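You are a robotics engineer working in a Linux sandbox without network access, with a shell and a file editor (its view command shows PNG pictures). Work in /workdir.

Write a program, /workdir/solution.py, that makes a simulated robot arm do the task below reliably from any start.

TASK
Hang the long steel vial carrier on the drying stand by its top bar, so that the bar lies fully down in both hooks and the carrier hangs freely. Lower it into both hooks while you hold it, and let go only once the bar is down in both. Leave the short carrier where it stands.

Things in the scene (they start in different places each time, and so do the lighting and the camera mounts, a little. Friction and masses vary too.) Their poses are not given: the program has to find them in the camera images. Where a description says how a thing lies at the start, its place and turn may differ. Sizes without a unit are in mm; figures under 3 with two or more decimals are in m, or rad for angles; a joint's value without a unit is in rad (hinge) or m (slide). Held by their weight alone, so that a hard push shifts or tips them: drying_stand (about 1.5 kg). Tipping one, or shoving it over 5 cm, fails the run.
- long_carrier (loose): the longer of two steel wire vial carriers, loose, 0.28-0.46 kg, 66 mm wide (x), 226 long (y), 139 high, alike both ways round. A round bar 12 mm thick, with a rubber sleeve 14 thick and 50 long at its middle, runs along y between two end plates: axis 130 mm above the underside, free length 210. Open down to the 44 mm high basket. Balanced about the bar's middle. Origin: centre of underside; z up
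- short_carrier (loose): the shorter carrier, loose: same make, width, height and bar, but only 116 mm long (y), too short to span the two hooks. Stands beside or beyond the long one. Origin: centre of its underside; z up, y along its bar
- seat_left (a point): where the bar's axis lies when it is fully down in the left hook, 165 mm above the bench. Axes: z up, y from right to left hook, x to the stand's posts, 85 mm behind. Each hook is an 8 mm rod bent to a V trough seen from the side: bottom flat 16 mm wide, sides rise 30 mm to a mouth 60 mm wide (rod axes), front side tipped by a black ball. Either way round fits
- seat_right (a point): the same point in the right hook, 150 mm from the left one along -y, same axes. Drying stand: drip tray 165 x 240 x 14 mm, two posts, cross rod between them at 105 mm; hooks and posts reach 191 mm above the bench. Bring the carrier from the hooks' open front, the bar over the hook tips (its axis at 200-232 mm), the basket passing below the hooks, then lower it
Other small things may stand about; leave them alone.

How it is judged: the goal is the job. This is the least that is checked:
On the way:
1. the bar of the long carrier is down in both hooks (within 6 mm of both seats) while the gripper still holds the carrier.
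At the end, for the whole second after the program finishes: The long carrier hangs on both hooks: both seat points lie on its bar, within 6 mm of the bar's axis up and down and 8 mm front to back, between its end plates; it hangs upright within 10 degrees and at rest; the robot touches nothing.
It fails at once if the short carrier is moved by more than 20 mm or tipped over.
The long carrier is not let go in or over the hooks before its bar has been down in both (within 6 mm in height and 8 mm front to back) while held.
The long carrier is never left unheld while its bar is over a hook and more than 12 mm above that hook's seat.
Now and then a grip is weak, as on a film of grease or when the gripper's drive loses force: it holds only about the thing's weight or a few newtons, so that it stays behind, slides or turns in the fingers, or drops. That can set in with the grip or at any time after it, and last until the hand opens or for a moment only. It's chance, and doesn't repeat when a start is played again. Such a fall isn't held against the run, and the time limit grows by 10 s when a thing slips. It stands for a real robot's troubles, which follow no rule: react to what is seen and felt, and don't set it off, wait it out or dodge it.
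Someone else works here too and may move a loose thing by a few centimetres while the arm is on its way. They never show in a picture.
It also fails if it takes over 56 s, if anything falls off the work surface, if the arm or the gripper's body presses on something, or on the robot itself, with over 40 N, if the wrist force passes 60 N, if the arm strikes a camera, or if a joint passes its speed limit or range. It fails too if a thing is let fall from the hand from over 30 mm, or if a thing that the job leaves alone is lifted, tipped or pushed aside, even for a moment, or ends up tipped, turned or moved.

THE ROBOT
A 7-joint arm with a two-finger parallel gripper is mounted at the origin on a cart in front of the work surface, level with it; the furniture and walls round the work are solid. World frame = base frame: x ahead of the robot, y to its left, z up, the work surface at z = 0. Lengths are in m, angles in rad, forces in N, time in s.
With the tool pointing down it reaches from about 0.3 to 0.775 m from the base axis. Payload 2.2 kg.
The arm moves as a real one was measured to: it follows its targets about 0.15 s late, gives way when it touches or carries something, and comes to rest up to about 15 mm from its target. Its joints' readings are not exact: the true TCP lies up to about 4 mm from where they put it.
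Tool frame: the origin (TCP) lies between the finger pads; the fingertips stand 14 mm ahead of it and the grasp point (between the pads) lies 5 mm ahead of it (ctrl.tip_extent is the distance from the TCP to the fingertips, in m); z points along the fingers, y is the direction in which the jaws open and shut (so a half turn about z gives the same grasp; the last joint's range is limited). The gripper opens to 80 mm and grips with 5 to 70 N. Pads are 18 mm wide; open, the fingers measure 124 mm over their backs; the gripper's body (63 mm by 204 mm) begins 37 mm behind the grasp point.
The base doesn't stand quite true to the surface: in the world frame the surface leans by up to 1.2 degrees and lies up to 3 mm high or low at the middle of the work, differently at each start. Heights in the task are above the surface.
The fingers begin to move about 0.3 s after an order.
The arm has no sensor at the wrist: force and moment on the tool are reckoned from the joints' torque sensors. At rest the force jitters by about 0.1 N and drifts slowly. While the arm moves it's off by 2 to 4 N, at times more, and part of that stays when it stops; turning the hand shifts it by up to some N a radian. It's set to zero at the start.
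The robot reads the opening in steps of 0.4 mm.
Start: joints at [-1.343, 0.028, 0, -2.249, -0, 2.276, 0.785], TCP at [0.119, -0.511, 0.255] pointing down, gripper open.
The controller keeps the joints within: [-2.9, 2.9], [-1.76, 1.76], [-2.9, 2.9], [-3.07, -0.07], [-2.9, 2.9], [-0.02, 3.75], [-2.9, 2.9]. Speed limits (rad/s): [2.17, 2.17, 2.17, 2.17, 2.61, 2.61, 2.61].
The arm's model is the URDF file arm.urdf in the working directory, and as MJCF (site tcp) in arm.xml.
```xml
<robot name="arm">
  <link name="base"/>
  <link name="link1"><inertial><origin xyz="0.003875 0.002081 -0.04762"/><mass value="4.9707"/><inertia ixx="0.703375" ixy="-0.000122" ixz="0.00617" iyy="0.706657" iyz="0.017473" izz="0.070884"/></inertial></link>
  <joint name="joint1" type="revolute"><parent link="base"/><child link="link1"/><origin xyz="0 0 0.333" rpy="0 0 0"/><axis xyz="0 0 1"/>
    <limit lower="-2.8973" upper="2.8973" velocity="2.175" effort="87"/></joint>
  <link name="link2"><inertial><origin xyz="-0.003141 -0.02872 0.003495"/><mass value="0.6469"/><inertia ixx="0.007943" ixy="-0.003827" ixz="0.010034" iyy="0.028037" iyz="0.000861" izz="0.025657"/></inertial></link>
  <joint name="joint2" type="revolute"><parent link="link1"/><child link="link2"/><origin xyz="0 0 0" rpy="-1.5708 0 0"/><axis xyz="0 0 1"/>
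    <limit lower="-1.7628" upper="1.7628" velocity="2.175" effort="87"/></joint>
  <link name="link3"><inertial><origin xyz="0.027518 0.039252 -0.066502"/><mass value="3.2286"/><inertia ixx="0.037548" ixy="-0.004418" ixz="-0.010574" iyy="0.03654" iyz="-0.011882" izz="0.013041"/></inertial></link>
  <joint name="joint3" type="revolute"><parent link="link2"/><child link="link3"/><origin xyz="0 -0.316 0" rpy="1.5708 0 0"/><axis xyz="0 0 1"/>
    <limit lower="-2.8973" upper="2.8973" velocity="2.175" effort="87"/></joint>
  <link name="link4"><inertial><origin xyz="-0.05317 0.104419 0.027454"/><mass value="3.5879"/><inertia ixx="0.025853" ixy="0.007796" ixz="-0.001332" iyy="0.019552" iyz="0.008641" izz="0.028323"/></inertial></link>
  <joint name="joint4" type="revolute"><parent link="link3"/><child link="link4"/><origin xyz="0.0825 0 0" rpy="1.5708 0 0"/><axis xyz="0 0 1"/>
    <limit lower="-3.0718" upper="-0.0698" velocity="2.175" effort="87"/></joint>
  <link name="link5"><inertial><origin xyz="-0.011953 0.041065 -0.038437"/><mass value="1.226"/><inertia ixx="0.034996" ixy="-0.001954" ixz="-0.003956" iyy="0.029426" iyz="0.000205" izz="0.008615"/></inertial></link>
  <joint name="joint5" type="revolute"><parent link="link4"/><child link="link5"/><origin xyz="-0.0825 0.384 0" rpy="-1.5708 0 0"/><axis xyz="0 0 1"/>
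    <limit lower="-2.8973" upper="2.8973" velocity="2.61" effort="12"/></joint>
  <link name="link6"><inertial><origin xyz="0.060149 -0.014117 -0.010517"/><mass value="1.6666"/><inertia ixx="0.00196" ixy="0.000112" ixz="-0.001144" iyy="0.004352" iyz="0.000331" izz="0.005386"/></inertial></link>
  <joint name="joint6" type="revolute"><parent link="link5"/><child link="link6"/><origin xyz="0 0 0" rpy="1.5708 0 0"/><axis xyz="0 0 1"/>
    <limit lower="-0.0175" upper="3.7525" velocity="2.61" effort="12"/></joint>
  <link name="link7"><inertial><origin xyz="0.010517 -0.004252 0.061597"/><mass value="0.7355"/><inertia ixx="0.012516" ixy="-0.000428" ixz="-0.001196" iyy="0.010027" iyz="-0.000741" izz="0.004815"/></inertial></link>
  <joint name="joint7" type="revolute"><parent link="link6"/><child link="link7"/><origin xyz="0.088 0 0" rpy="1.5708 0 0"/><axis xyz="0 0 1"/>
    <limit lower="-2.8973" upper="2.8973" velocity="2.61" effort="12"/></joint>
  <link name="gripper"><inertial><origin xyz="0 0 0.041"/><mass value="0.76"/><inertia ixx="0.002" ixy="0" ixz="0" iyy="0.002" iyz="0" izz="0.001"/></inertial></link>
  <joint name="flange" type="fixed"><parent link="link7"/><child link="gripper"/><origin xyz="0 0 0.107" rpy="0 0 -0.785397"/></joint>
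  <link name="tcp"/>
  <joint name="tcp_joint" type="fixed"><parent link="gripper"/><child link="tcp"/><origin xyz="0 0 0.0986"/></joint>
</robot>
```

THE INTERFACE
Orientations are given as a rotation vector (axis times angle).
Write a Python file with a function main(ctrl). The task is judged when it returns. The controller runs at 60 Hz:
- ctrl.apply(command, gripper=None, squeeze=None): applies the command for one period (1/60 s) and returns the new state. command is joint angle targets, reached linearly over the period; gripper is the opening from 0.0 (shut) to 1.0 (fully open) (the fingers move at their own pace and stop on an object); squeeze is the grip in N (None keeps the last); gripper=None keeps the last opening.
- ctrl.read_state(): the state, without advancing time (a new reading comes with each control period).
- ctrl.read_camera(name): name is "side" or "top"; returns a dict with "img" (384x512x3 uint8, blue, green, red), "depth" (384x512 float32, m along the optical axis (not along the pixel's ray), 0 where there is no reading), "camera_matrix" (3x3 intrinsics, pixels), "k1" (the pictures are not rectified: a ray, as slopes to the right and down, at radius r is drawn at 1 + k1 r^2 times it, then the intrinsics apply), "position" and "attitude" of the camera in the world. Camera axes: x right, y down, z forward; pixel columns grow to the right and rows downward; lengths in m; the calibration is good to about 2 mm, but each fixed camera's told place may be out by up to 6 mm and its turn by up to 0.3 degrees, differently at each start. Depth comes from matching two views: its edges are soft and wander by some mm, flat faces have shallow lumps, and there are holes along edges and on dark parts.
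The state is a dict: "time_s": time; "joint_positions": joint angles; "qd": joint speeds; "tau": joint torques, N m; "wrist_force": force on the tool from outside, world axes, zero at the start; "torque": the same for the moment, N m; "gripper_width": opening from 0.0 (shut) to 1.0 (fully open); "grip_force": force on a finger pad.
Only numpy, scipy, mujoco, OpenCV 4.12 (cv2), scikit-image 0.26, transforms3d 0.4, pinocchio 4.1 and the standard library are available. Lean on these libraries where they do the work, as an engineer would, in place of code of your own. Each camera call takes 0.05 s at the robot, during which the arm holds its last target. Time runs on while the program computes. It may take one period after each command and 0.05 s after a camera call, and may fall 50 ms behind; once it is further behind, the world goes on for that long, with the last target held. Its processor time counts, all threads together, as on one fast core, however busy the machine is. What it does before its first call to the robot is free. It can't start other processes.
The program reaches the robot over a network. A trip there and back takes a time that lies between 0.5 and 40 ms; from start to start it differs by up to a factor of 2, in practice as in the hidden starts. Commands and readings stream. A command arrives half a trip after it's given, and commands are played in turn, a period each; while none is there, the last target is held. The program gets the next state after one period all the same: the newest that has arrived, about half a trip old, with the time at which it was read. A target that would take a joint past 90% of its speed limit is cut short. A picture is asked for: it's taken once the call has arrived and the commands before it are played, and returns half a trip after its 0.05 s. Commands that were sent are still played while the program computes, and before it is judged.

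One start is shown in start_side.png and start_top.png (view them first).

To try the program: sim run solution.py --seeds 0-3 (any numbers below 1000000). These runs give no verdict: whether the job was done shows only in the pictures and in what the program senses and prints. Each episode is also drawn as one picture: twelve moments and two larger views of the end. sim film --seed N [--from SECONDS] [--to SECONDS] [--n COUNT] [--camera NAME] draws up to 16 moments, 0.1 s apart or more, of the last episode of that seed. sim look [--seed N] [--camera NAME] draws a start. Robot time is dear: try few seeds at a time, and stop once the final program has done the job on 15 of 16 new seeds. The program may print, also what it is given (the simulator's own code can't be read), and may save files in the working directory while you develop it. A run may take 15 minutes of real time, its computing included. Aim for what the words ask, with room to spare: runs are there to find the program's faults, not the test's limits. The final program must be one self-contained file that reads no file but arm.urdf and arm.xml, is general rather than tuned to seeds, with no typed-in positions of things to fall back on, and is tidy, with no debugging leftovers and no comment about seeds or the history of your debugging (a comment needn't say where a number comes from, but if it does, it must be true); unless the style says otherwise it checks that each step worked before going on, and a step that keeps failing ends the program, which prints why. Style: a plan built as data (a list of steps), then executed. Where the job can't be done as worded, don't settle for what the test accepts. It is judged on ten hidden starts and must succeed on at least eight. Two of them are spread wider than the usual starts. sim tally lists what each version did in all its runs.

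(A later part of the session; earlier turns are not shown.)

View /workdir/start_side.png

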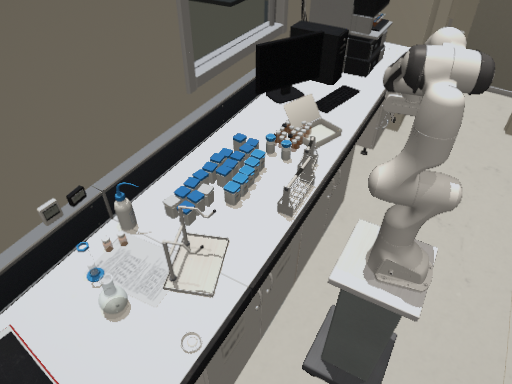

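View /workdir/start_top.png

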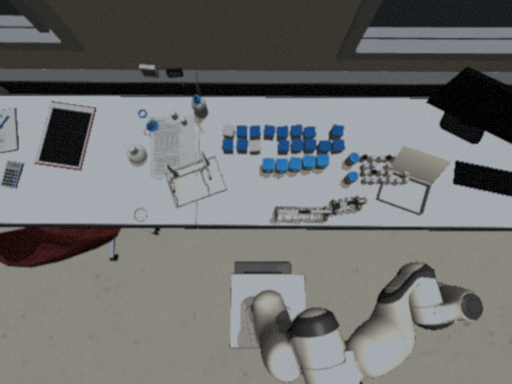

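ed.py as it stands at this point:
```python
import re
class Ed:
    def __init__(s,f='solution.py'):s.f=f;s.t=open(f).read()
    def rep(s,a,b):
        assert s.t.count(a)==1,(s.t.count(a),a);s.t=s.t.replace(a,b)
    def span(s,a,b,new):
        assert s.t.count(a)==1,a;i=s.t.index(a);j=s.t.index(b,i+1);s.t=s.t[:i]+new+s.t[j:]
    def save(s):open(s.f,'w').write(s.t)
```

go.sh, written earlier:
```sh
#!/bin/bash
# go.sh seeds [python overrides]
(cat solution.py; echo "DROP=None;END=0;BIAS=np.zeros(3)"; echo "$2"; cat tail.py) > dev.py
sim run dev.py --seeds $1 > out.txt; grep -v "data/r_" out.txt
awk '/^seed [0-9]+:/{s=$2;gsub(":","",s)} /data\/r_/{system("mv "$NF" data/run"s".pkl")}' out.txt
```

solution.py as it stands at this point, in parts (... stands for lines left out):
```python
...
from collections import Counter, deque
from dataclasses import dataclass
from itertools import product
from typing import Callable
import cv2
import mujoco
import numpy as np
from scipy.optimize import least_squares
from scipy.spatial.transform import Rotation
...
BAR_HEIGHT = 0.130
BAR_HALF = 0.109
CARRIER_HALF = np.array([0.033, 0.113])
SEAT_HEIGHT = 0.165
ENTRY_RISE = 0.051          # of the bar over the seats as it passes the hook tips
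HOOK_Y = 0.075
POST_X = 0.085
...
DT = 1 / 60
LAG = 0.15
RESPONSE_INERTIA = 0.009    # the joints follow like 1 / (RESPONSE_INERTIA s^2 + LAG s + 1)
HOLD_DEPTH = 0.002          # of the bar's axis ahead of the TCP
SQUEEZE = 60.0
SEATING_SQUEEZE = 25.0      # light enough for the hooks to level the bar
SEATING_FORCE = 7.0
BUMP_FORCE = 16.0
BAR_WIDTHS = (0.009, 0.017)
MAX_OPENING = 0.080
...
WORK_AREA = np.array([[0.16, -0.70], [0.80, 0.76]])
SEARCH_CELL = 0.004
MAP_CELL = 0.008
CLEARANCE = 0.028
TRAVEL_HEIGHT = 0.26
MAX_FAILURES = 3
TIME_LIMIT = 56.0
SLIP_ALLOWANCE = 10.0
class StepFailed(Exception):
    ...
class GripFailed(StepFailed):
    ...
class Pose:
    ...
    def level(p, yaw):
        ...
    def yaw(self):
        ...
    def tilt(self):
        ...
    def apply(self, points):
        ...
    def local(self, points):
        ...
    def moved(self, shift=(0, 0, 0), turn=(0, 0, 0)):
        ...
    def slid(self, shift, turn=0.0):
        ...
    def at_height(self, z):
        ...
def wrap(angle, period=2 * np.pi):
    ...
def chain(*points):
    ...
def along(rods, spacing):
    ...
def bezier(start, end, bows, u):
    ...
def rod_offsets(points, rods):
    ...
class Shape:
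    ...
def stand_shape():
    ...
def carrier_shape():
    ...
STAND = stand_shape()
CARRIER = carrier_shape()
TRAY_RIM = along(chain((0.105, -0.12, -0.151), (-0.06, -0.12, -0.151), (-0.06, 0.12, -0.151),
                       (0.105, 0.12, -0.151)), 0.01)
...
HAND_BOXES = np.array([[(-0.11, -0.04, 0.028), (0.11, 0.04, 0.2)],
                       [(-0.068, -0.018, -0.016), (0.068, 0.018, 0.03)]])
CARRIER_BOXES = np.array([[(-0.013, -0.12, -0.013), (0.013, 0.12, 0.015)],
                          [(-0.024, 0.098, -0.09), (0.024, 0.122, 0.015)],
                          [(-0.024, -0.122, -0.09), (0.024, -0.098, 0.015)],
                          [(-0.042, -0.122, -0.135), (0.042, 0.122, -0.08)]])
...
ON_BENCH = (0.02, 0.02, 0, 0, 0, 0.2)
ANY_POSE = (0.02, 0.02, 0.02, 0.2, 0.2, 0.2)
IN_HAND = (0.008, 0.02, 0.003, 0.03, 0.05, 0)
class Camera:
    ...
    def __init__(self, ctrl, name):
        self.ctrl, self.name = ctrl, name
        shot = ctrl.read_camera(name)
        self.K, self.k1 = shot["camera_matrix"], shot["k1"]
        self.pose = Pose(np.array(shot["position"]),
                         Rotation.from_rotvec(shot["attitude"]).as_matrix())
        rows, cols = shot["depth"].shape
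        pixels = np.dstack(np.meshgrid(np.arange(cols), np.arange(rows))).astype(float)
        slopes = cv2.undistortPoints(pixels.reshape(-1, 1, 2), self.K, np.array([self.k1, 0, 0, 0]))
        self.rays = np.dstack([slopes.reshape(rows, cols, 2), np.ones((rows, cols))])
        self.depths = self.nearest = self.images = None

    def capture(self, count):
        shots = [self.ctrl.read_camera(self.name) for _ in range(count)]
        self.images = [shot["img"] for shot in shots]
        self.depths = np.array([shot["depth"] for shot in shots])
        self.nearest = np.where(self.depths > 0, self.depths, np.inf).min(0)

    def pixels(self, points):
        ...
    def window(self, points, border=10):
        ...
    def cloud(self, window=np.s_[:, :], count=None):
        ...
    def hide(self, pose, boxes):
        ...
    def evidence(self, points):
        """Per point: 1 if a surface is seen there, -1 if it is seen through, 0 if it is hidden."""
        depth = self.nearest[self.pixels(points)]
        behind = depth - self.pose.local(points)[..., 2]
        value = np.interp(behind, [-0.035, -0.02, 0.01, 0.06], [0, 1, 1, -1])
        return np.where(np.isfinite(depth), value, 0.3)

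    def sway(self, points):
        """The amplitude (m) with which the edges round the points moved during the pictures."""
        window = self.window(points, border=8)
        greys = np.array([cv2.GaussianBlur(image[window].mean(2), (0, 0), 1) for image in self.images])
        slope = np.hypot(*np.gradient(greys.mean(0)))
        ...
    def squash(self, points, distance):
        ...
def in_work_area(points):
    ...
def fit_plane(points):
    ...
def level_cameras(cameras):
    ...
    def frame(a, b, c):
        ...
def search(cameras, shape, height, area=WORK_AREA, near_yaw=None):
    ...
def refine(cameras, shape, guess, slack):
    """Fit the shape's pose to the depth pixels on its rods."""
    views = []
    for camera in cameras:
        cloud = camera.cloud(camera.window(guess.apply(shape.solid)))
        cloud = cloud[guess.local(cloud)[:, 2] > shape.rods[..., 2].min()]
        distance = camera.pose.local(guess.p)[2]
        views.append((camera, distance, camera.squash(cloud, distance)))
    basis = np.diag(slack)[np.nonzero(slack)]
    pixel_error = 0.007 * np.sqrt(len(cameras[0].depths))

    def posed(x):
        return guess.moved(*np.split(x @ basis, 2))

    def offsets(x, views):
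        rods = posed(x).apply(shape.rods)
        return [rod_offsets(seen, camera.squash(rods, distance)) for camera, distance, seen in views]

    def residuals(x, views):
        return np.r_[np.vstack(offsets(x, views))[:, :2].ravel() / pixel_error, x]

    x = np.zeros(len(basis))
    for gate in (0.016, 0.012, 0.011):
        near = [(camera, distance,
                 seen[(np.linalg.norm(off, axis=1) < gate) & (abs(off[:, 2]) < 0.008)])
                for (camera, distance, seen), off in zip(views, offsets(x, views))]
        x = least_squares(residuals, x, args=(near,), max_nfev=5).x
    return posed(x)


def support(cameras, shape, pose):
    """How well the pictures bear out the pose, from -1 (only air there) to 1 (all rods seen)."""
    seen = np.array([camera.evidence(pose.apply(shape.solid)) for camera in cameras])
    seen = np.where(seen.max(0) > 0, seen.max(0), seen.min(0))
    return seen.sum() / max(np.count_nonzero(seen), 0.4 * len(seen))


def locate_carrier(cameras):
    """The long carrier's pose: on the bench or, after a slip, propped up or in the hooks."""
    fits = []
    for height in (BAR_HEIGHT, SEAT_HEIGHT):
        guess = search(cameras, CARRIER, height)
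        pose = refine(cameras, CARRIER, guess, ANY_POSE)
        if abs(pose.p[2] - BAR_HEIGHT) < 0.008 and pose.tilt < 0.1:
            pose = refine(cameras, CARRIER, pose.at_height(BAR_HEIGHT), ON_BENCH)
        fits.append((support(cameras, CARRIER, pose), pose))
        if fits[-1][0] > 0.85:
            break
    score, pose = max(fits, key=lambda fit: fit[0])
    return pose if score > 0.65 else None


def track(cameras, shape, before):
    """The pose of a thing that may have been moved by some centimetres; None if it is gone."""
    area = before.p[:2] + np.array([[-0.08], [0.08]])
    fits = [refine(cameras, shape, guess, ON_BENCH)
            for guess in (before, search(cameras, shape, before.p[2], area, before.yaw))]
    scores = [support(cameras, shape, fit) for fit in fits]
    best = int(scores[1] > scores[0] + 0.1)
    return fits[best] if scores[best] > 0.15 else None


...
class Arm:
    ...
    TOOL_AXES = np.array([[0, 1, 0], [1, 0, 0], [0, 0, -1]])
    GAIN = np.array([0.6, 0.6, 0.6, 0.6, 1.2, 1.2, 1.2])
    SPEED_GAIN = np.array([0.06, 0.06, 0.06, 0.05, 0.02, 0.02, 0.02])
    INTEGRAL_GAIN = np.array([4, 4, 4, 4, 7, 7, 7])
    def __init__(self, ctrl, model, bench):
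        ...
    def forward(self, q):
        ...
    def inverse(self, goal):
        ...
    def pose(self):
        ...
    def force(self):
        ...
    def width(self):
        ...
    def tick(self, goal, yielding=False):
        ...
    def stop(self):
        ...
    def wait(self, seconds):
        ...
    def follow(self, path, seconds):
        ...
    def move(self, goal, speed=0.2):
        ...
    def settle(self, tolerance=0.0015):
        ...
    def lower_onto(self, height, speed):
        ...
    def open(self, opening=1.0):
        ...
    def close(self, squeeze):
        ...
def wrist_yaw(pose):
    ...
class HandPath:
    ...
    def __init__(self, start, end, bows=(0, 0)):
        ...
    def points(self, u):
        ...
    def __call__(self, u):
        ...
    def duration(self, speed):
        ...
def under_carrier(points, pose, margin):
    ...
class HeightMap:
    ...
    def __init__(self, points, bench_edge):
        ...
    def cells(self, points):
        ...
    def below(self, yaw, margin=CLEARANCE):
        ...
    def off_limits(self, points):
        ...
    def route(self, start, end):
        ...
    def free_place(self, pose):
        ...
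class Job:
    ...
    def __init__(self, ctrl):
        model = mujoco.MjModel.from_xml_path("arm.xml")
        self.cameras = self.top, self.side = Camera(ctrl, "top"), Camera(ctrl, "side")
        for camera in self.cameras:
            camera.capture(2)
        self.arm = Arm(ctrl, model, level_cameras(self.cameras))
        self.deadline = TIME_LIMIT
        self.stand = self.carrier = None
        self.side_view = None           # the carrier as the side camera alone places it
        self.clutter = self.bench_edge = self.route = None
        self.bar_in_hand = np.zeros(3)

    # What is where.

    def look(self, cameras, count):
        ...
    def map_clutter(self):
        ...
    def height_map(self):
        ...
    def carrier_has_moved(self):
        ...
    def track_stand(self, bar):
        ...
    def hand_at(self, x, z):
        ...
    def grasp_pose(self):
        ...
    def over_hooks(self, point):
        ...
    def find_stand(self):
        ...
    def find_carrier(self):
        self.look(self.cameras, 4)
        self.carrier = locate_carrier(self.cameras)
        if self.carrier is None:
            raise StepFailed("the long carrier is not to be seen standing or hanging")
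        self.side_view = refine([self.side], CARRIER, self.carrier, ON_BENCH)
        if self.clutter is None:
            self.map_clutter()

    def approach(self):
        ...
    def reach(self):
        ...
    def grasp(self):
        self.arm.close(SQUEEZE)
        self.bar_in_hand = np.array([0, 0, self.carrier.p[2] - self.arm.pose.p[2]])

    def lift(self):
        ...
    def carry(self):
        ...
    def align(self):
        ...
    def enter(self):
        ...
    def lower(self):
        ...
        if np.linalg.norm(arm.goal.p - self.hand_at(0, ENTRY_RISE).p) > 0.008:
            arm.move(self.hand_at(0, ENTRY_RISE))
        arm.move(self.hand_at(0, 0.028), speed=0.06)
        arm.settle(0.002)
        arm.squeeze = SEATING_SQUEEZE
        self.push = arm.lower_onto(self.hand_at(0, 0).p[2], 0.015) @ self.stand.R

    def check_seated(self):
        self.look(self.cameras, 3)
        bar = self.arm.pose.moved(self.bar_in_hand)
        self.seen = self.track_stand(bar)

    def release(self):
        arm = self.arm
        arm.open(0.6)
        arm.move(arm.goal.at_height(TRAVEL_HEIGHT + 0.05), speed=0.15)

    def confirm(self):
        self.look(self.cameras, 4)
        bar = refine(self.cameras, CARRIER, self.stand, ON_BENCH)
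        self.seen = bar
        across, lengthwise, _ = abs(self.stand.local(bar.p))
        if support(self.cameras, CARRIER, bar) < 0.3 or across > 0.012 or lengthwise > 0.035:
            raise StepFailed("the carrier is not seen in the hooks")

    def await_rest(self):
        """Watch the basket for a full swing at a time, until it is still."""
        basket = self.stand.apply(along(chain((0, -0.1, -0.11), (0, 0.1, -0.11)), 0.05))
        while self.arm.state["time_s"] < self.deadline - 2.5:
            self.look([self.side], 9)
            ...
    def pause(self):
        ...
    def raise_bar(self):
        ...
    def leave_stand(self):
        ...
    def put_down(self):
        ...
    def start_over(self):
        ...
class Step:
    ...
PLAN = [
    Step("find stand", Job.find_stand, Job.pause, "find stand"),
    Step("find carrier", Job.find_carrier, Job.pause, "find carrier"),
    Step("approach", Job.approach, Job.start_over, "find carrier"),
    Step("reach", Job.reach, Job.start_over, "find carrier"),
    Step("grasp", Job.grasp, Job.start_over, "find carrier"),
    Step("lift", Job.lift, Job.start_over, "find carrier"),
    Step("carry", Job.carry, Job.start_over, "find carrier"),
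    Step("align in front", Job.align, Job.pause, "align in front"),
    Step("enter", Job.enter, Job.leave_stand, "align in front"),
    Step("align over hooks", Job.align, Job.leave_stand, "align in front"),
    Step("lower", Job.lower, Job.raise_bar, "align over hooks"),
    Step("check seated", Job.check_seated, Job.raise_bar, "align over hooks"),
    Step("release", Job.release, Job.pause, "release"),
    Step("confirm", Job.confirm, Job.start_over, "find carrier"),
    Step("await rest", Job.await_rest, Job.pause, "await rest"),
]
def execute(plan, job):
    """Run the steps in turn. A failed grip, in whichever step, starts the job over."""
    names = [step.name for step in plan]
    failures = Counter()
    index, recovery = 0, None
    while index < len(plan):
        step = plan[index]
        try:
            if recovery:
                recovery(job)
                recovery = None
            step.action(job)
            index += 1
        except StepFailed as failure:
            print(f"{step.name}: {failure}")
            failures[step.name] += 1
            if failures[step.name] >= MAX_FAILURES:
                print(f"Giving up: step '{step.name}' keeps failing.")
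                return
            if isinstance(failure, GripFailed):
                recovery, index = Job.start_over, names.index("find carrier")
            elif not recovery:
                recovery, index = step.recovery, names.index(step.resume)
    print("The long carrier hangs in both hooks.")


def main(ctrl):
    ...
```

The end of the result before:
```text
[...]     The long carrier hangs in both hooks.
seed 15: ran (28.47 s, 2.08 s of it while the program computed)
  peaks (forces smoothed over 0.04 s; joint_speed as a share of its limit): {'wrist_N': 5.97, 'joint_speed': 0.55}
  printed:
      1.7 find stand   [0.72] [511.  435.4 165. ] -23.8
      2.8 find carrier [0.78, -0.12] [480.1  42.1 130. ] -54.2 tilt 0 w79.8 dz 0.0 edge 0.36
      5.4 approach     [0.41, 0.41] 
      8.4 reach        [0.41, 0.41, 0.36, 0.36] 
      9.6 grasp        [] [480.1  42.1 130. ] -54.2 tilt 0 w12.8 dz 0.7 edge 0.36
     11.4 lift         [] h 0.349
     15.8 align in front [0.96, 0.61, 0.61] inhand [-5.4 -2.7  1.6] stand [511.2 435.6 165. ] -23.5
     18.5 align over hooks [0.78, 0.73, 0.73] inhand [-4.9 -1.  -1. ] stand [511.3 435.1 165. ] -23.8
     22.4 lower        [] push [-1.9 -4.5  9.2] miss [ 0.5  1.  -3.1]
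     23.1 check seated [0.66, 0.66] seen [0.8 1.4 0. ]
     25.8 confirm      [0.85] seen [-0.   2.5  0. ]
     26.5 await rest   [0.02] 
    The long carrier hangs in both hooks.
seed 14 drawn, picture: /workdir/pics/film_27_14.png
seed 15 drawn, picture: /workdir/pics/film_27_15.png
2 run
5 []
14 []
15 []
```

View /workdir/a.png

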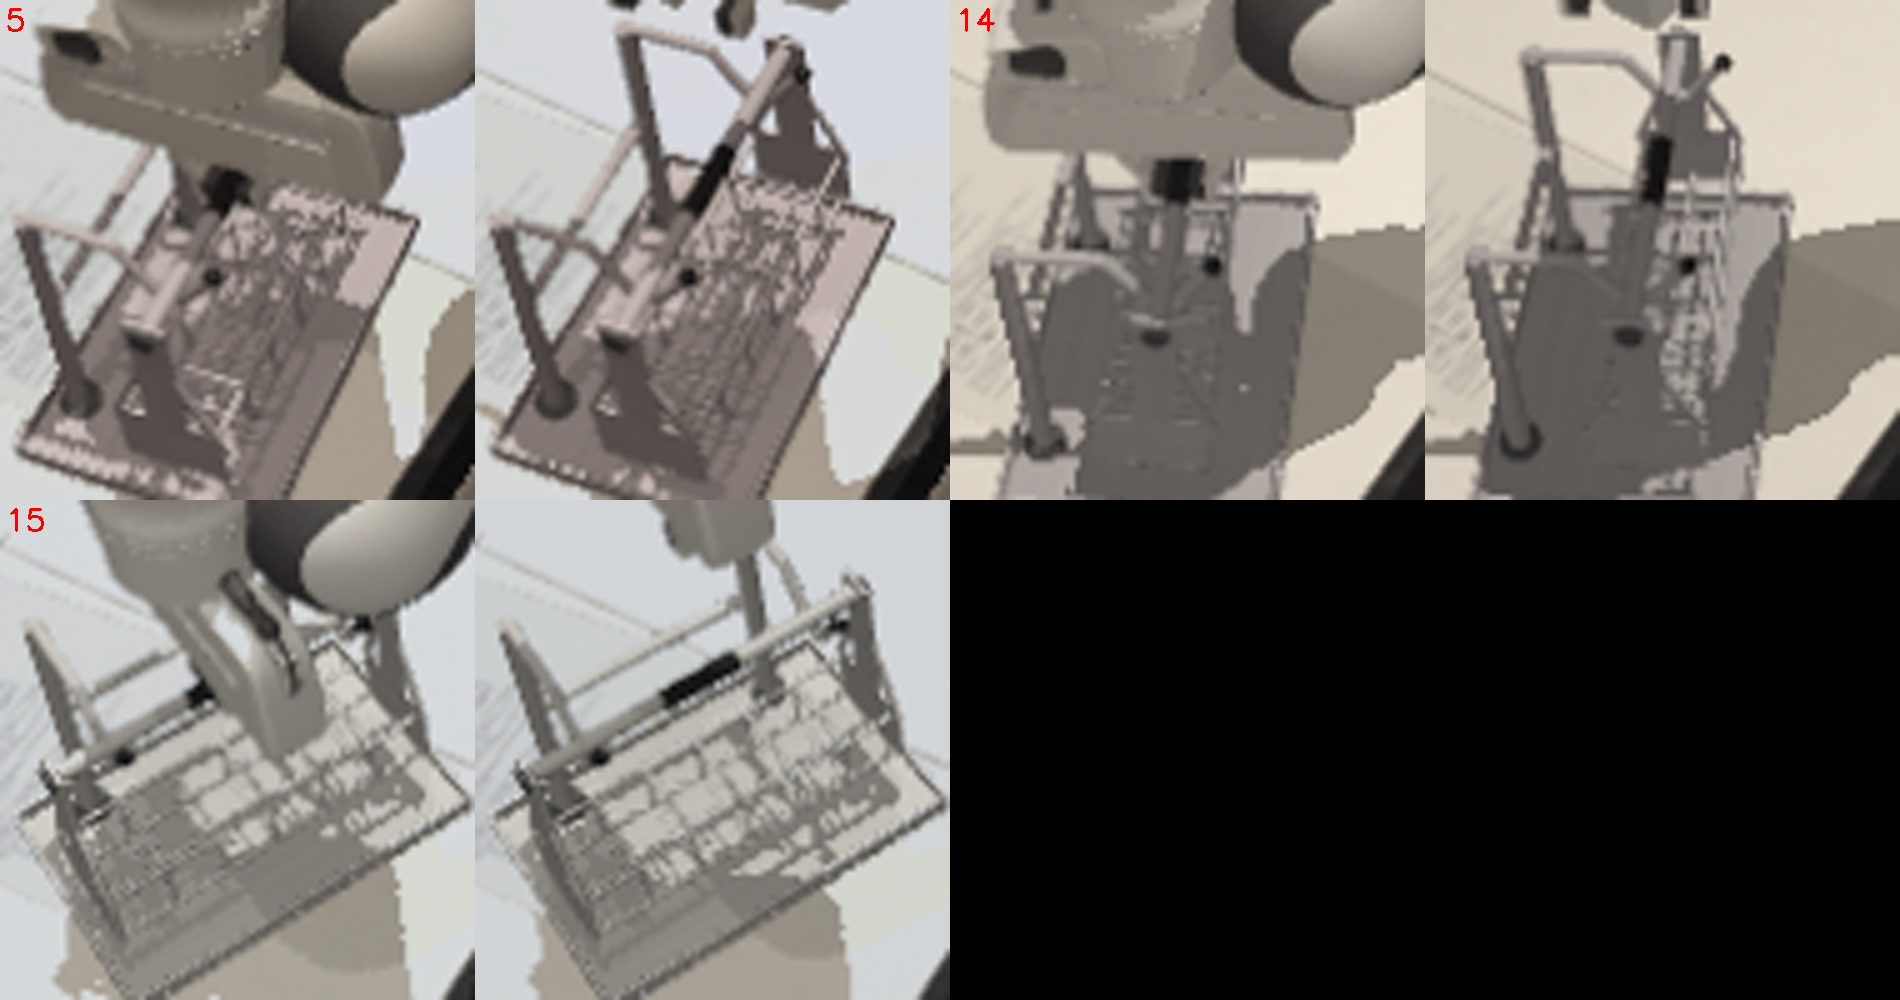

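```bash
cd /workdir; cat > off.py <<'E'
import pickle
from solution import *
np.set_printoptions(precision=1,suppress=True,linewidth=200,legacy='1.25')
class C:
    def __init__(s,d):s.d=d;s.i=0
    def read_camera(s,n):s.i+=1;return s.d[n][s.i%len(s.d[n])]
def scene(i):
    ct=C(pickle.load(open(f'data/s{i}.pkl','rb')));cams=[Camera(ct,n) for n in('top','side')]
    for c in cams:c.capture(4)
    level_cameras(cams);g=search(cams,STAND,.165);pl=[refine([c],STAND,g,ON_BENCH).p for c in cams];g.p=np.mean(pl,0)
    for c,p in zip(cams,pl):c.pose.p+=g.p-p
    return cams,refine(cams,STAND,g,ON_BENCH)
E
python3 - <<'E'
from off import *
for i in(10,14):
    cams,S=scene(i);c=locate_carrier(cams);s=cams[1]
    for y in np.linspace(-.09,.09,7):
        P=c.apply([[0,y,0]]);r,k=s.pixels(P);z=s.pose.local(P)[0,2];print(np.rint((s.nearest[r[0]-5:r[0]+6,k[0]]-z)*1e3),np.rint((s.depths[0,r[0]-3:r[0]+4,k[0]]-z).clip(-.099)*1e3))
for i in range(16):
    cams,S=scene(i);p=refine(cams,CARRIER,search(cams,CARRIER,.13),ANY_POSE);print(i,round(p.p[2]*1e3,1),np.degrees(p.R[2,:2]))
E
```

```text
[220. 207. 160.  76.  31.  32. 143. 182. 198. 199. 178.] [-99. -99.  38. -99. -99. -99. 209.]
[246. 219. 177.  inf  inf  20.  38. 117. 187. 210. 206.] [203. -99. -99.  36.  38. 117. 187.]
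[269. 255. 207. 153.  44.  31.  inf 156. 191. 195. 190.] [226. 157. -99.  34. -99. 156. 195.]
[203. 176.  inf  39.  10.  21. 127. 184. 203. 203. 203.] [-99.  47.  17.  42. 127. 184. 214.]
[161. 148.  93.  31.  22.  87.  inf 158. 180. 187. 188.] [ 93.  31.  37.  87. -99. 164. 187.]
[169. 155.  inf  82.  38.  32.  inf 161. 166. 181. 171.] [-99.  82.  46.  32. -99. -99. -99.]
[164. 158. 142.  inf  32.  20.  33. 102. 166. 186. 182.] [164. -99. -99.  22.  33. 102. 166.]
[232. 222. 218. 201. 172.  94.  30.  45. 125. 174. 180.] [229. 212. 172.  94.  30.  45. 125.]
[218. 207. 199.  inf   7.   7.  10.  44. 151. 159. 171.] [199. -99. -99.  15.  10.  44. -99.]
[197. 159.  99.  43.  20.  14.  40.  inf 155. 177. 176.] [149.  74.  21.  14.  40. -99. 155.]
[119. 113. 102.  56.  15.  -1.  16.  88. 113. 146. 161.] [102.  60.  17.   2.  22. -99. 113.]
[109. 110.  95.  80.  40.  15.  15.  67.  78.  90.  96.] [105.  91. -99. -99.  18. -99.  86.]
[143. 118. 101.  77.  35.   7.   8.  20.  83. 109. 130.] [103.  84. -99.  13.   8.  32.  83.]
[225. 205. 188.  inf  41.  23.  inf 158. 160. 181. 168.] [191. -99. -99.  23. -99. -99. 160.]
0 125.4 [-6.2 -3.3]
1 129.1 [-4.9 -1.3]
2 133.1 [-2.5 -0.3]
3 126.1 [-5.5 -2. ]
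4 136.1 [-0.3  0.9]
5 132.4 [-3.7  1.2]
6 132.3 [-5.1  2.4]
7 126.4 [-5.6 -2.6]
8 127.7 [-5.  -0.2]
9 132.1 [1.3 0.9]
10 134.0 [3.8 1.8]
11 130.4 [-2.   0.3]
12 131.8 [-3.9 -0.4]
13 128.6 [-3.2 -2.6]
14 131.3 [-7.7 -0.5]
15 131.2 [-4.3 -1.6]
```

```bash
cd /workdir; python3 - <<'E'
from ed import Ed
e=Ed()
e.rep("self.nearest = self.images = None","self.nearest = self.background = self.images = None")
e.rep('''np.inf).min(0)
''','''np.inf).min(0)
        self.background = cv2.dilate(self.depths[0], np.ones((9, 9), np.uint8))
''')
e.span('''        """Per point: 1 if''',"        return np.where(np.isfinite",'''        """Per point: 1 if a surface is seen there, -1 if it is seen through, 0 if it is hidden.

        The depth of a thin rod is smeared towards its background, the more the further that is.
        """
        pixels, expected = self.pixels(points), self.pose.local(points)[..., 2]
        depth = self.nearest[pixels]
        behind = depth - expected
        share = behind / (self.background[pixels] - expected).clip(0.08, 0.22)
        value = np.where(behind < 0, np.interp(behind, [-0.035, -0.02], [0, 1]),
                         np.interp(share, [0.17, 0.5], [1, -1]))
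''')
e.rep("(abs(off[:, 2]) < 0.008)","(abs(off[:, 2] - 0.002) < 0.008)")
e.rep("np.linalg.norm(off, axis=1) < gate","np.linalg.norm(off[:, :2], axis=1) < gate")
e.rep("(0.016, 0.012, 0.011)","(0.015, 0.011, 0.010)")
e.span("def locate_carrier","def track(",'''def locate_carrier(cameras, handled):
    """The long carrier's pose or None. Once handled, it may also be propped up or in the hooks."""
    fits = []
    for height in (BAR_HEIGHT, SEAT_HEIGHT) if handled else (BAR_HEIGHT,):
        guess = search(cameras, CARRIER, height)
        pose = refine(cameras, CARRIER, guess, ANY_POSE if handled else ON_BENCH)
        if handled and pose.tilt < 0.15:
            z = BAR_HEIGHT if abs(pose.p[2] - BAR_HEIGHT) < 0.007 else pose.p[2]
            pose = refine(cameras, CARRIER, pose.at_height(z), ON_BENCH)
        fits.append((support(cameras, CARRIER, pose), pose))
    score, pose = max(fits, key=lambda fit: fit[0])
    return pose if score > 0.7 else None


''')
e.rep("locate_carrier(self.cameras)","locate_carrier(self.cameras, self.handled)")
e.rep("        self.bar_in_hand = np.zeros(3)\n","        self.bar_in_hand = np.zeros(3)\n        self.push = np.zeros(3)         # of the hooks on the bar, along the stand's axes\n        self.handled = False\n")
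e.rep("        self.arm.close(SQUEEZE)\n","        self.arm.close(SQUEEZE)\n        self.handled = True\n")
e.span("    def check_seated","    def release",'''    def check_seated(self):
        """Before letting go: the bar must be at the seats, and not on a trough's sloping side."""
        self.look(self.cameras, 3)
        bar = self.arm.pose.moved(self.bar_in_hand)
        if self.push[2] < SEATING_FORCE / 2 or bar.p[2] < SEAT_HEIGHT - 0.008:
            # The fingers may have slid down past a bar that already lies in the hooks.
            bar = refine(self.cameras, CARRIER, bar.at_height(SEAT_HEIGHT), IN_HAND)
            if support(self.cameras, CARRIER, bar) < 0.5:
                raise StepFailed("the hooks did not take the load")
        self.stand = self.seen = self.track_stand(bar)
        across, _, above = self.stand.local(bar.p)
        if above > 0.005 or abs(across) > 0.007:
            raise StepFailed(f"the bar is {above * 1000:.0f} mm above the seats "
                             f"and {across * 1000:.0f} mm behind them")
        if above > 0.002 and abs(self.push[0]) > 0.7 * SEATING_FORCE:
            raise StepFailed("the bar rests on the side of a hook")

''')
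e.rep("scores[best] > 0.15","scores[best] > 0.25")
e.rep('''            if isinstance(failure, GripFailed):
''','''            if isinstance(failure, GripFailed):
                job.deadline = TIME_LIMIT + SLIP_ALLOWANCE
''')
e.save()
from off import *
for i in range(16):
    cams,S=scene(i);p=locate_carrier(cams,0);q=refine(cams,CARRIER,p,ANY_POSE);sv=refine(cams[1:],CARRIER,p,ON_BENCH)
    print(i,S.p*1e3,round(support(cams,STAND,S),2),p.p*1e3,round(support(cams,CARRIER,p),2),round(support(cams[1:],CARRIER,sv),2),p.local(sv.p)*1e3,round(q.p[2]*1e3,1),np.degrees(q.R[2,:2]))
E
./go.sh 10 "BIAS=np.array([-.011,0,0])";./go.sh 6 "DROP=('lift',.5)";./go.sh 7 "DROP=('carry',.8)";./go.sh 8 "DROP=('enter',.45)";./go.sh 9 "DROP=('enter',1.0)";./go.sh 13 "DROP=('carry',2.2)"
```

```text
0 [541.  257.2 165. ] 0.88 [ 444.4 -162.1  130. ] 0.92 0.98 [-0.7 -1.3  0. ] 125.4 [-6.5 -3.2]
1 [508.5 310.4 165. ] 0.85 [ 417.9 -342.5  130. ] 1.0 0.93 [-1.1 -0.9  0. ] 129.2 [-5.1 -1.7]
2 [561.5 291.9 165. ] 0.87 [ 498.4 -316.9  130. ] 1.0 0.95 [ 3.2 -1.4  0. ] 134.1 [-1.9 -0.4]
3 [505.4 244.2 165. ] 0.82 [ 553.8 -269.7  130. ] 0.99 1.0 [-2.   2.4  0. ] 124.8 [-5.7 -2.2]
4 [590.4 387.2 165. ] 0.86 [ 489.1 -305.8  130. ] 1.0 0.98 [ 3.8 -3.2  0. ] 136.2 [0.  0.9]
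5 [485.9 424.2 165. ] 0.92 [ 444.1 -120.4  130. ] 1.0 0.98 [ 1.  -1.5  0. ] 131.3 [-3.2  1.3]
6 [459.1 280.8 165. ] 0.87 [490.  -32.9 130. ] 1.0 0.98 [ 1.2 -2.2  0. ] 132.0 [-5.1  2.3]
7 [577.6 391.8 165. ] 0.9 [ 417.8 -342.2  130. ] 0.97 0.98 [-1.1 -4.9  0. ] 124.7 [-6.4 -4. ]
8 [473.6 372.2 165. ] 0.87 [ 459.6 -116.3  130. ] 1.0 1.0 [-1.  -2.1  0. ] 128.2 [-5.2 -1.2]
9 [479.8 405.7 165. ] 0.92 [500.9  -1.7 130. ] 1.0 0.96 [ 1.8 -0.7  0. ] 132.0 [0.7 1. ]
10 [505.9 275.5 165. ] 0.87 [ 470.4 -320.8  130. ] 0.96 0.5 [ 4.  -1.4  0. ] 133.8 [3.9 1.5]
11 [422.4 307.2 165. ] 0.9 [508.6 -99.5 130. ] 1.0 0.98 [-0.3 -0.3  0. ] 130.0 [-2.1 -0.3]
12 [528.8 364.6 165. ] 0.89 [ 406.7 -222.7  130. ] 0.99 0.99 [ 1.  -2.8  0. ] 131.9 [-3.8 -0.6]
13 [562.4 357.3 165. ] 0.93 [ 506.  -269.6  130. ] 0.99 0.9 [0.4 1.2 0. ] 128.8 [-3.4 -2.9]
14 [504.2 420.6 165. ] 0.93 [541.6  70.  130. ] 0.95 0.62 [ 1.4 -2.8  0. ] 131.5 [-8.1  0. ]
15 [511.  435.9 165. ] 0.95 [480.5  42.3 130. ] 0.9 0.66 [1.1 0.  0. ] 131.0 [-4.3 -1.5]
seed 10: ran (35.23 s, 2.36 s of it while the program computed)
  peaks (forces smoothed over 0.04 s; joint_speed as a share of its limit): {'wrist_N': 9.9, 'joint_speed': 0.36}
  printed:
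      1.8 find stand   [0.72] [505.9 276.4 165. ] 7.3
      2.6 find carrier [1.0] [ 470.7 -320.7  130. ] -64.9 tilt 0 w79.8 dz 0.0 edge 0.36
      4.8 approach     [0.49, 0.49] 
      7.6 reach        [0.49, 0.49, 0.49, 0.49] 
      8.8 grasp        [] [ 470.7 -320.7  130. ] -64.9 tilt 0 w12.8 dz 1.2 edge 0.36
     10.6 lift         [] h 0.349
     15.5 align in front [0.98, 0.76, 0.76] inhand [1.  3.8 3.1] stand [505.9 276.4 165. ] 7.3
     18.1 align over hooks [0.54, 0.89, 0.89] inhand [2.8 0.5 4.1] stand [506.5 276.2 165. ] 7.5
     21.5 lower        [] push [-5.4 -0.5  5.6] miss [8.1 0.7 3.3]
     22.1 check seated [0.78, 0.78] 
    check seated: the bar rests on the side of a hook
     24.1 align over hooks [0.58, 0.89, 0.9] inhand [2.4 1.4 5.5] stand [511.6 277.4 165. ] 7.1
     27.2 lower        [] push [-6.8 -0.7  9.2] miss [7.9 0.5 1.7]
     27.8 check seated [0.77, 0.77] 
    check seated: the bar is 2 mm above the seats and -8 mm behind them
     30.0 align over hooks [0.62, 0.88, 0.88] inhand [2.  2.2 6. ] stand [515.8 279.  165. ] 6.7
     32.7 lower        [] push [-6.4  0.1  6.9] miss [9.  1.4 3.1]
     33.4 check seated [0.66, 0.7] 
    check seated: the bar rests on the side of a hook
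    Giving up: step 'check seated' keeps failing.
seed 10 drawn, picture: /workdir/pics/film_28_10.png
1 run
seed 6: ran (39.59 s, 2.17 s of it while the program computed)
  peaks (forces smoothed over 0.04 s; joint_speed as a share of its limit): {'wrist_N': 6.7, 'joint_speed': 0.46}
  printed:
      1.7 find stand   [0.85] [459.3 280.7 165. ] 9.5
      2.6 find carrier [1.0] [490.4 -33.2 130. ] -17.2 tilt 0 w79.8 dz 0.0 edge 0.36
      5.5 approach     [0.96, 0.96] 
      8.2 reach        [0.97, 0.97, 1.0, 1.0] 
      9.5 grasp        [] [490.4 -33.2 130. ] -17.2 tilt 0 w12.8 dz 1.7 edge 0.36
    lift: the grip has gone weak
    find carrier: the bar slipped out of the fingers
     15.4 find carrier [0.98, -0.03] [515.9   4.5 130. ] -19.1 tilt 0 w79.8 dz 1.7 edge 0.36
     17.6 approach     [0.98, 0.98] 
     20.4 reach        [1.0, 1.0, 1.0, 1.0] 
     21.6 grasp        [] [515.9   4.5 130. ] -19.1 tilt 0 w12.8 dz 1.6 edge 0.36
     23.4 lift         [] h 0.349
     27.9 align in front [0.92, 0.79, 0.79] inhand [1.2 1.5 1.1] stand [459.3 281.3 165. ] 9.5
     30.5 align over hooks [0.97, 0.91, 0.91] inhand [0.2 0.5 0.9] stand [459.5 280.3 165. ] 9.5
     33.6 lower        [] push [-1.7 -1.5 11. ] miss [ 0.5  0.4 -1. ]
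     34.3 check seated [0.79, 0.79] seen [0. 0. 0.]
     37.0 confirm      [0.95] seen [ 1.5 -2.2  0. ]
     37.7 await rest   [0.03] 
    The long carrier hangs in both hooks.
seed 6 drawn, picture: /workdir/pics/film_29_6.png
1 run
seed 7: ran (28.4 s, 2.28 s of it while the program computed)
  peaks (forces smoothed over 0.04 s; joint_speed as a share of its limit): {'wrist_N': 5.01, 'joint_speed': 0.8}
  printed:
      1.6 find stand   [0.87] [577.9 391.3 165. ] 10.2
      2.5 find carrier [0.95] [ 418.2 -343.4  130. ] 8.7 tilt 0 w79.8 dz 0.0 edge 0.36
      5.8 approach     [0.95, 0.95] 
      8.7 reach        [0.97, 1.0, 0.98, 0.98] 
      9.9 grasp        [] [ 418.2 -343.4  130. ] 8.7 tilt 0 w12.8 dz 0.8 edge 0.36
     10.9 lift         [] h 0.215
    carry: the grip has gone weak
    find carrier: the bar slipped out of the fingers
     17.1 find carrier [0.88, 0.24] [ 638.  -645.5  127.6] -7.4 tilt 31 w79.8 dz 0.8 edge 0.36
    approach: the arm cannot reach there
     21.2 find carrier [0.98, 0.28] [ 640.  -649.7  126. ] -6.8 tilt 29 w79.8 dz 0.8 edge 0.36
    approach: the arm cannot reach there
     25.4 find carrier [0.93, 0.2] [ 640.1 -649.2  125.4] -7.0 tilt 29 w79.8 dz 0.8 edge 0.36
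    approach: the arm cannot reach there
    Giving up: step 'approach' keeps failing.
seed 7 drawn, picture: /workdir/pics/film_30_7.png
1 run
seed 8: ran (25.65 s, 2.46 s of it while the program computed)
  peaks (forces smoothed over 0.04 s; joint_speed as a share of its limit): {'wrist_N': 4.18, 'joint_speed': 0.42}
  printed:
      1.7 find stand   [0.82] [473.9 372.2 165. ] 3.1
      2.6 find carrier [1.0] [ 459.4 -115.6  130. ] -6.8 tilt 0 w79.8 dz 0.0 edge 0.36
      5.7 approach     [1.0, 1.0] 
      8.9 reach        [0.97, 0.97, 1.0, 1.0] 
     10.1 grasp        [] [ 459.4 -115.6  130. ] -6.8 tilt 0 w12.8 dz 1.1 edge 0.36
     10.9 lift         [] h 0.179
     15.1 align in front [0.99, 0.85, 0.85] inhand [-1.8  4.2  3.5] stand [473.9 371.9 165. ] 3.3
    enter: the bar slipped out of the fingers
     21.1 find carrier [0.14, 0.04] 
    find carrier: the long carrier is not to be seen standing or hanging
     22.4 find carrier [0.05, 0.38] 
    find carrier: the long carrier is not to be seen standing or hanging
     23.8 find carrier [0.08, 0.38] 
    find carrier: the long carrier is not to be seen standing or hanging
    Giving up: step 'find carrier' keeps failing.
seed 8 drawn, picture: /workdir/pics/film_31_8.png
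1 run
seed 9: ran (53.54 s, 2.5 s of it while the program computed)
  peaks (forces smoothed over 0.04 s; joint_speed as a share of its limit): {'wrist_N': 8.89, 'joint_speed': 0.5}
  printed:
      1.6 find stand   [0.91] [479.8 405.9 165. ] 34.9
      2.5 find carrier [0.99] [501.4  -0.8 130. ] -35.3 tilt 0 w79.8 dz 0.0 edge 0.36
      5.1 approach     [0.98, 0.98] 
      7.9 reach        [0.99, 0.99, 1.0, 1.0] 
      9.1 grasp        [] [501.4  -0.8 130. ] -35.3 tilt 0 w12.8 dz 1.6 edge 0.36
      9.9 lift         [] h 0.182
     13.4 align in front [1.0, 0.82, 0.82] inhand [ 7.1 -1.8  3. ] stand [479.8 406.  165. ] 35.0
    align over hooks: the bar slipped out of the fingers
     20.5 find carrier [0.68, 0.95] [483.4 401.9 165.8] 35.3 tilt 10 w79.8 dz 3.0 edge 0.36
     22.8 approach     [0.95, 1.0] 
     25.5 reach        [1.0, 1.0, 0.96, 0.96] 
     26.7 grasp        [] [483.4 401.9 165.8] 35.3 tilt 10 w12.8 dz -0.4 edge 0.36
     29.2 lift         [] h 0.216
     31.4 align in front [0.97, 0.88, 0.88] inhand [7.2 1.  1.6] stand [482.9 408.  165. ] 35.1
     34.0 align over hooks [0.94, 0.92, 0.9] inhand [ 7.6  4.5 -0.4] stand [481.8 408.  165. ] 34.1
     37.0 lower        [] push [-0.5  0.8  8.7] miss [1.2 0.1 1.1]
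     37.7 check seated [0.85, 0.85] seen [0. 0. 0.]
     40.3 confirm      [0.94] seen [-2.3 -7.5  0. ]
     51.7 await rest   [4.18, 4.07, 4.17, 4.12, 3.81, 3.67, 3.54, 3.36, 3.09, 2.81, 2.36, 1.79, 1.46, 1.28, 0.81, 0.18] 
    The long carrier hangs in both hooks.
seed 9 drawn, picture: /workdir/pics/film_32_9.png
1 run
seed 13: ran (41.91 s, 2.41 s of it while the program computed)
  peaks (forces smoothed over 0.04 s; joint_speed as a share of its limit): {'wrist_N': 7.84, 'joint_speed': 0.48}; upsets: ['drying_stand was moved 32 mm at 21.6 s']
  printed:
      1.9 find stand   [0.95] [562.4 358.  165. ] 15.7
      2.8 find carrier [0.99] [ 505.8 -267.4  130. ] -3.1 tilt 0 w79.8 dz 0.0 edge 0.36
      6.0 approach     [0.92, 0.92] 
      8.8 reach        [0.93, 0.93, 0.91, 0.38] 
     10.0 grasp        [] [ 505.8 -267.4  130. ] -3.1 tilt 0 w12.8 dz 1.3 edge 0.36
     11.3 lift         [] h 0.278
    carry: the grip has gone weak
    find carrier: the bar slipped out of the fingers
     18.7 find carrier [1.0, 1.0] [432.4 429.4 130. ] 8.5 tilt 0 w79.8 dz 1.3 edge 0.36
     21.1 approach     [1.0, 1.0] 
     24.0 reach        [1.0, 1.0, 1.0, 1.0] 
     25.2 grasp        [] [432.4 429.4 130. ] 8.5 tilt 0 w12.8 dz 1.5 edge 0.36
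     25.9 lift         [] h 0.172
     28.9 align in front [1.0, 0.8, 0.8] inhand [-0.1  3.8  0.9] stand [569. 327. 165.] 15.2
     32.4 align over hooks [0.97, 0.9, 0.9] inhand [-0.5  2.8  0.8] stand [569.2 326.1 165. ] 15.7
     35.6 lower        [] push [-2.  -0.4 10.1] miss [ 0.4  0.1 -1.8]
     36.3 check seated [0.85, 0.85] seen [0. 0. 0.]
     39.1 confirm      [1.0] seen [ 1.  -2.8  0. ]
     39.9 await rest   [0.03] 
    The long carrier hangs in both hooks.
seed 13 drawn, picture: /workdir/pics/film_33_13.png
1 run
```

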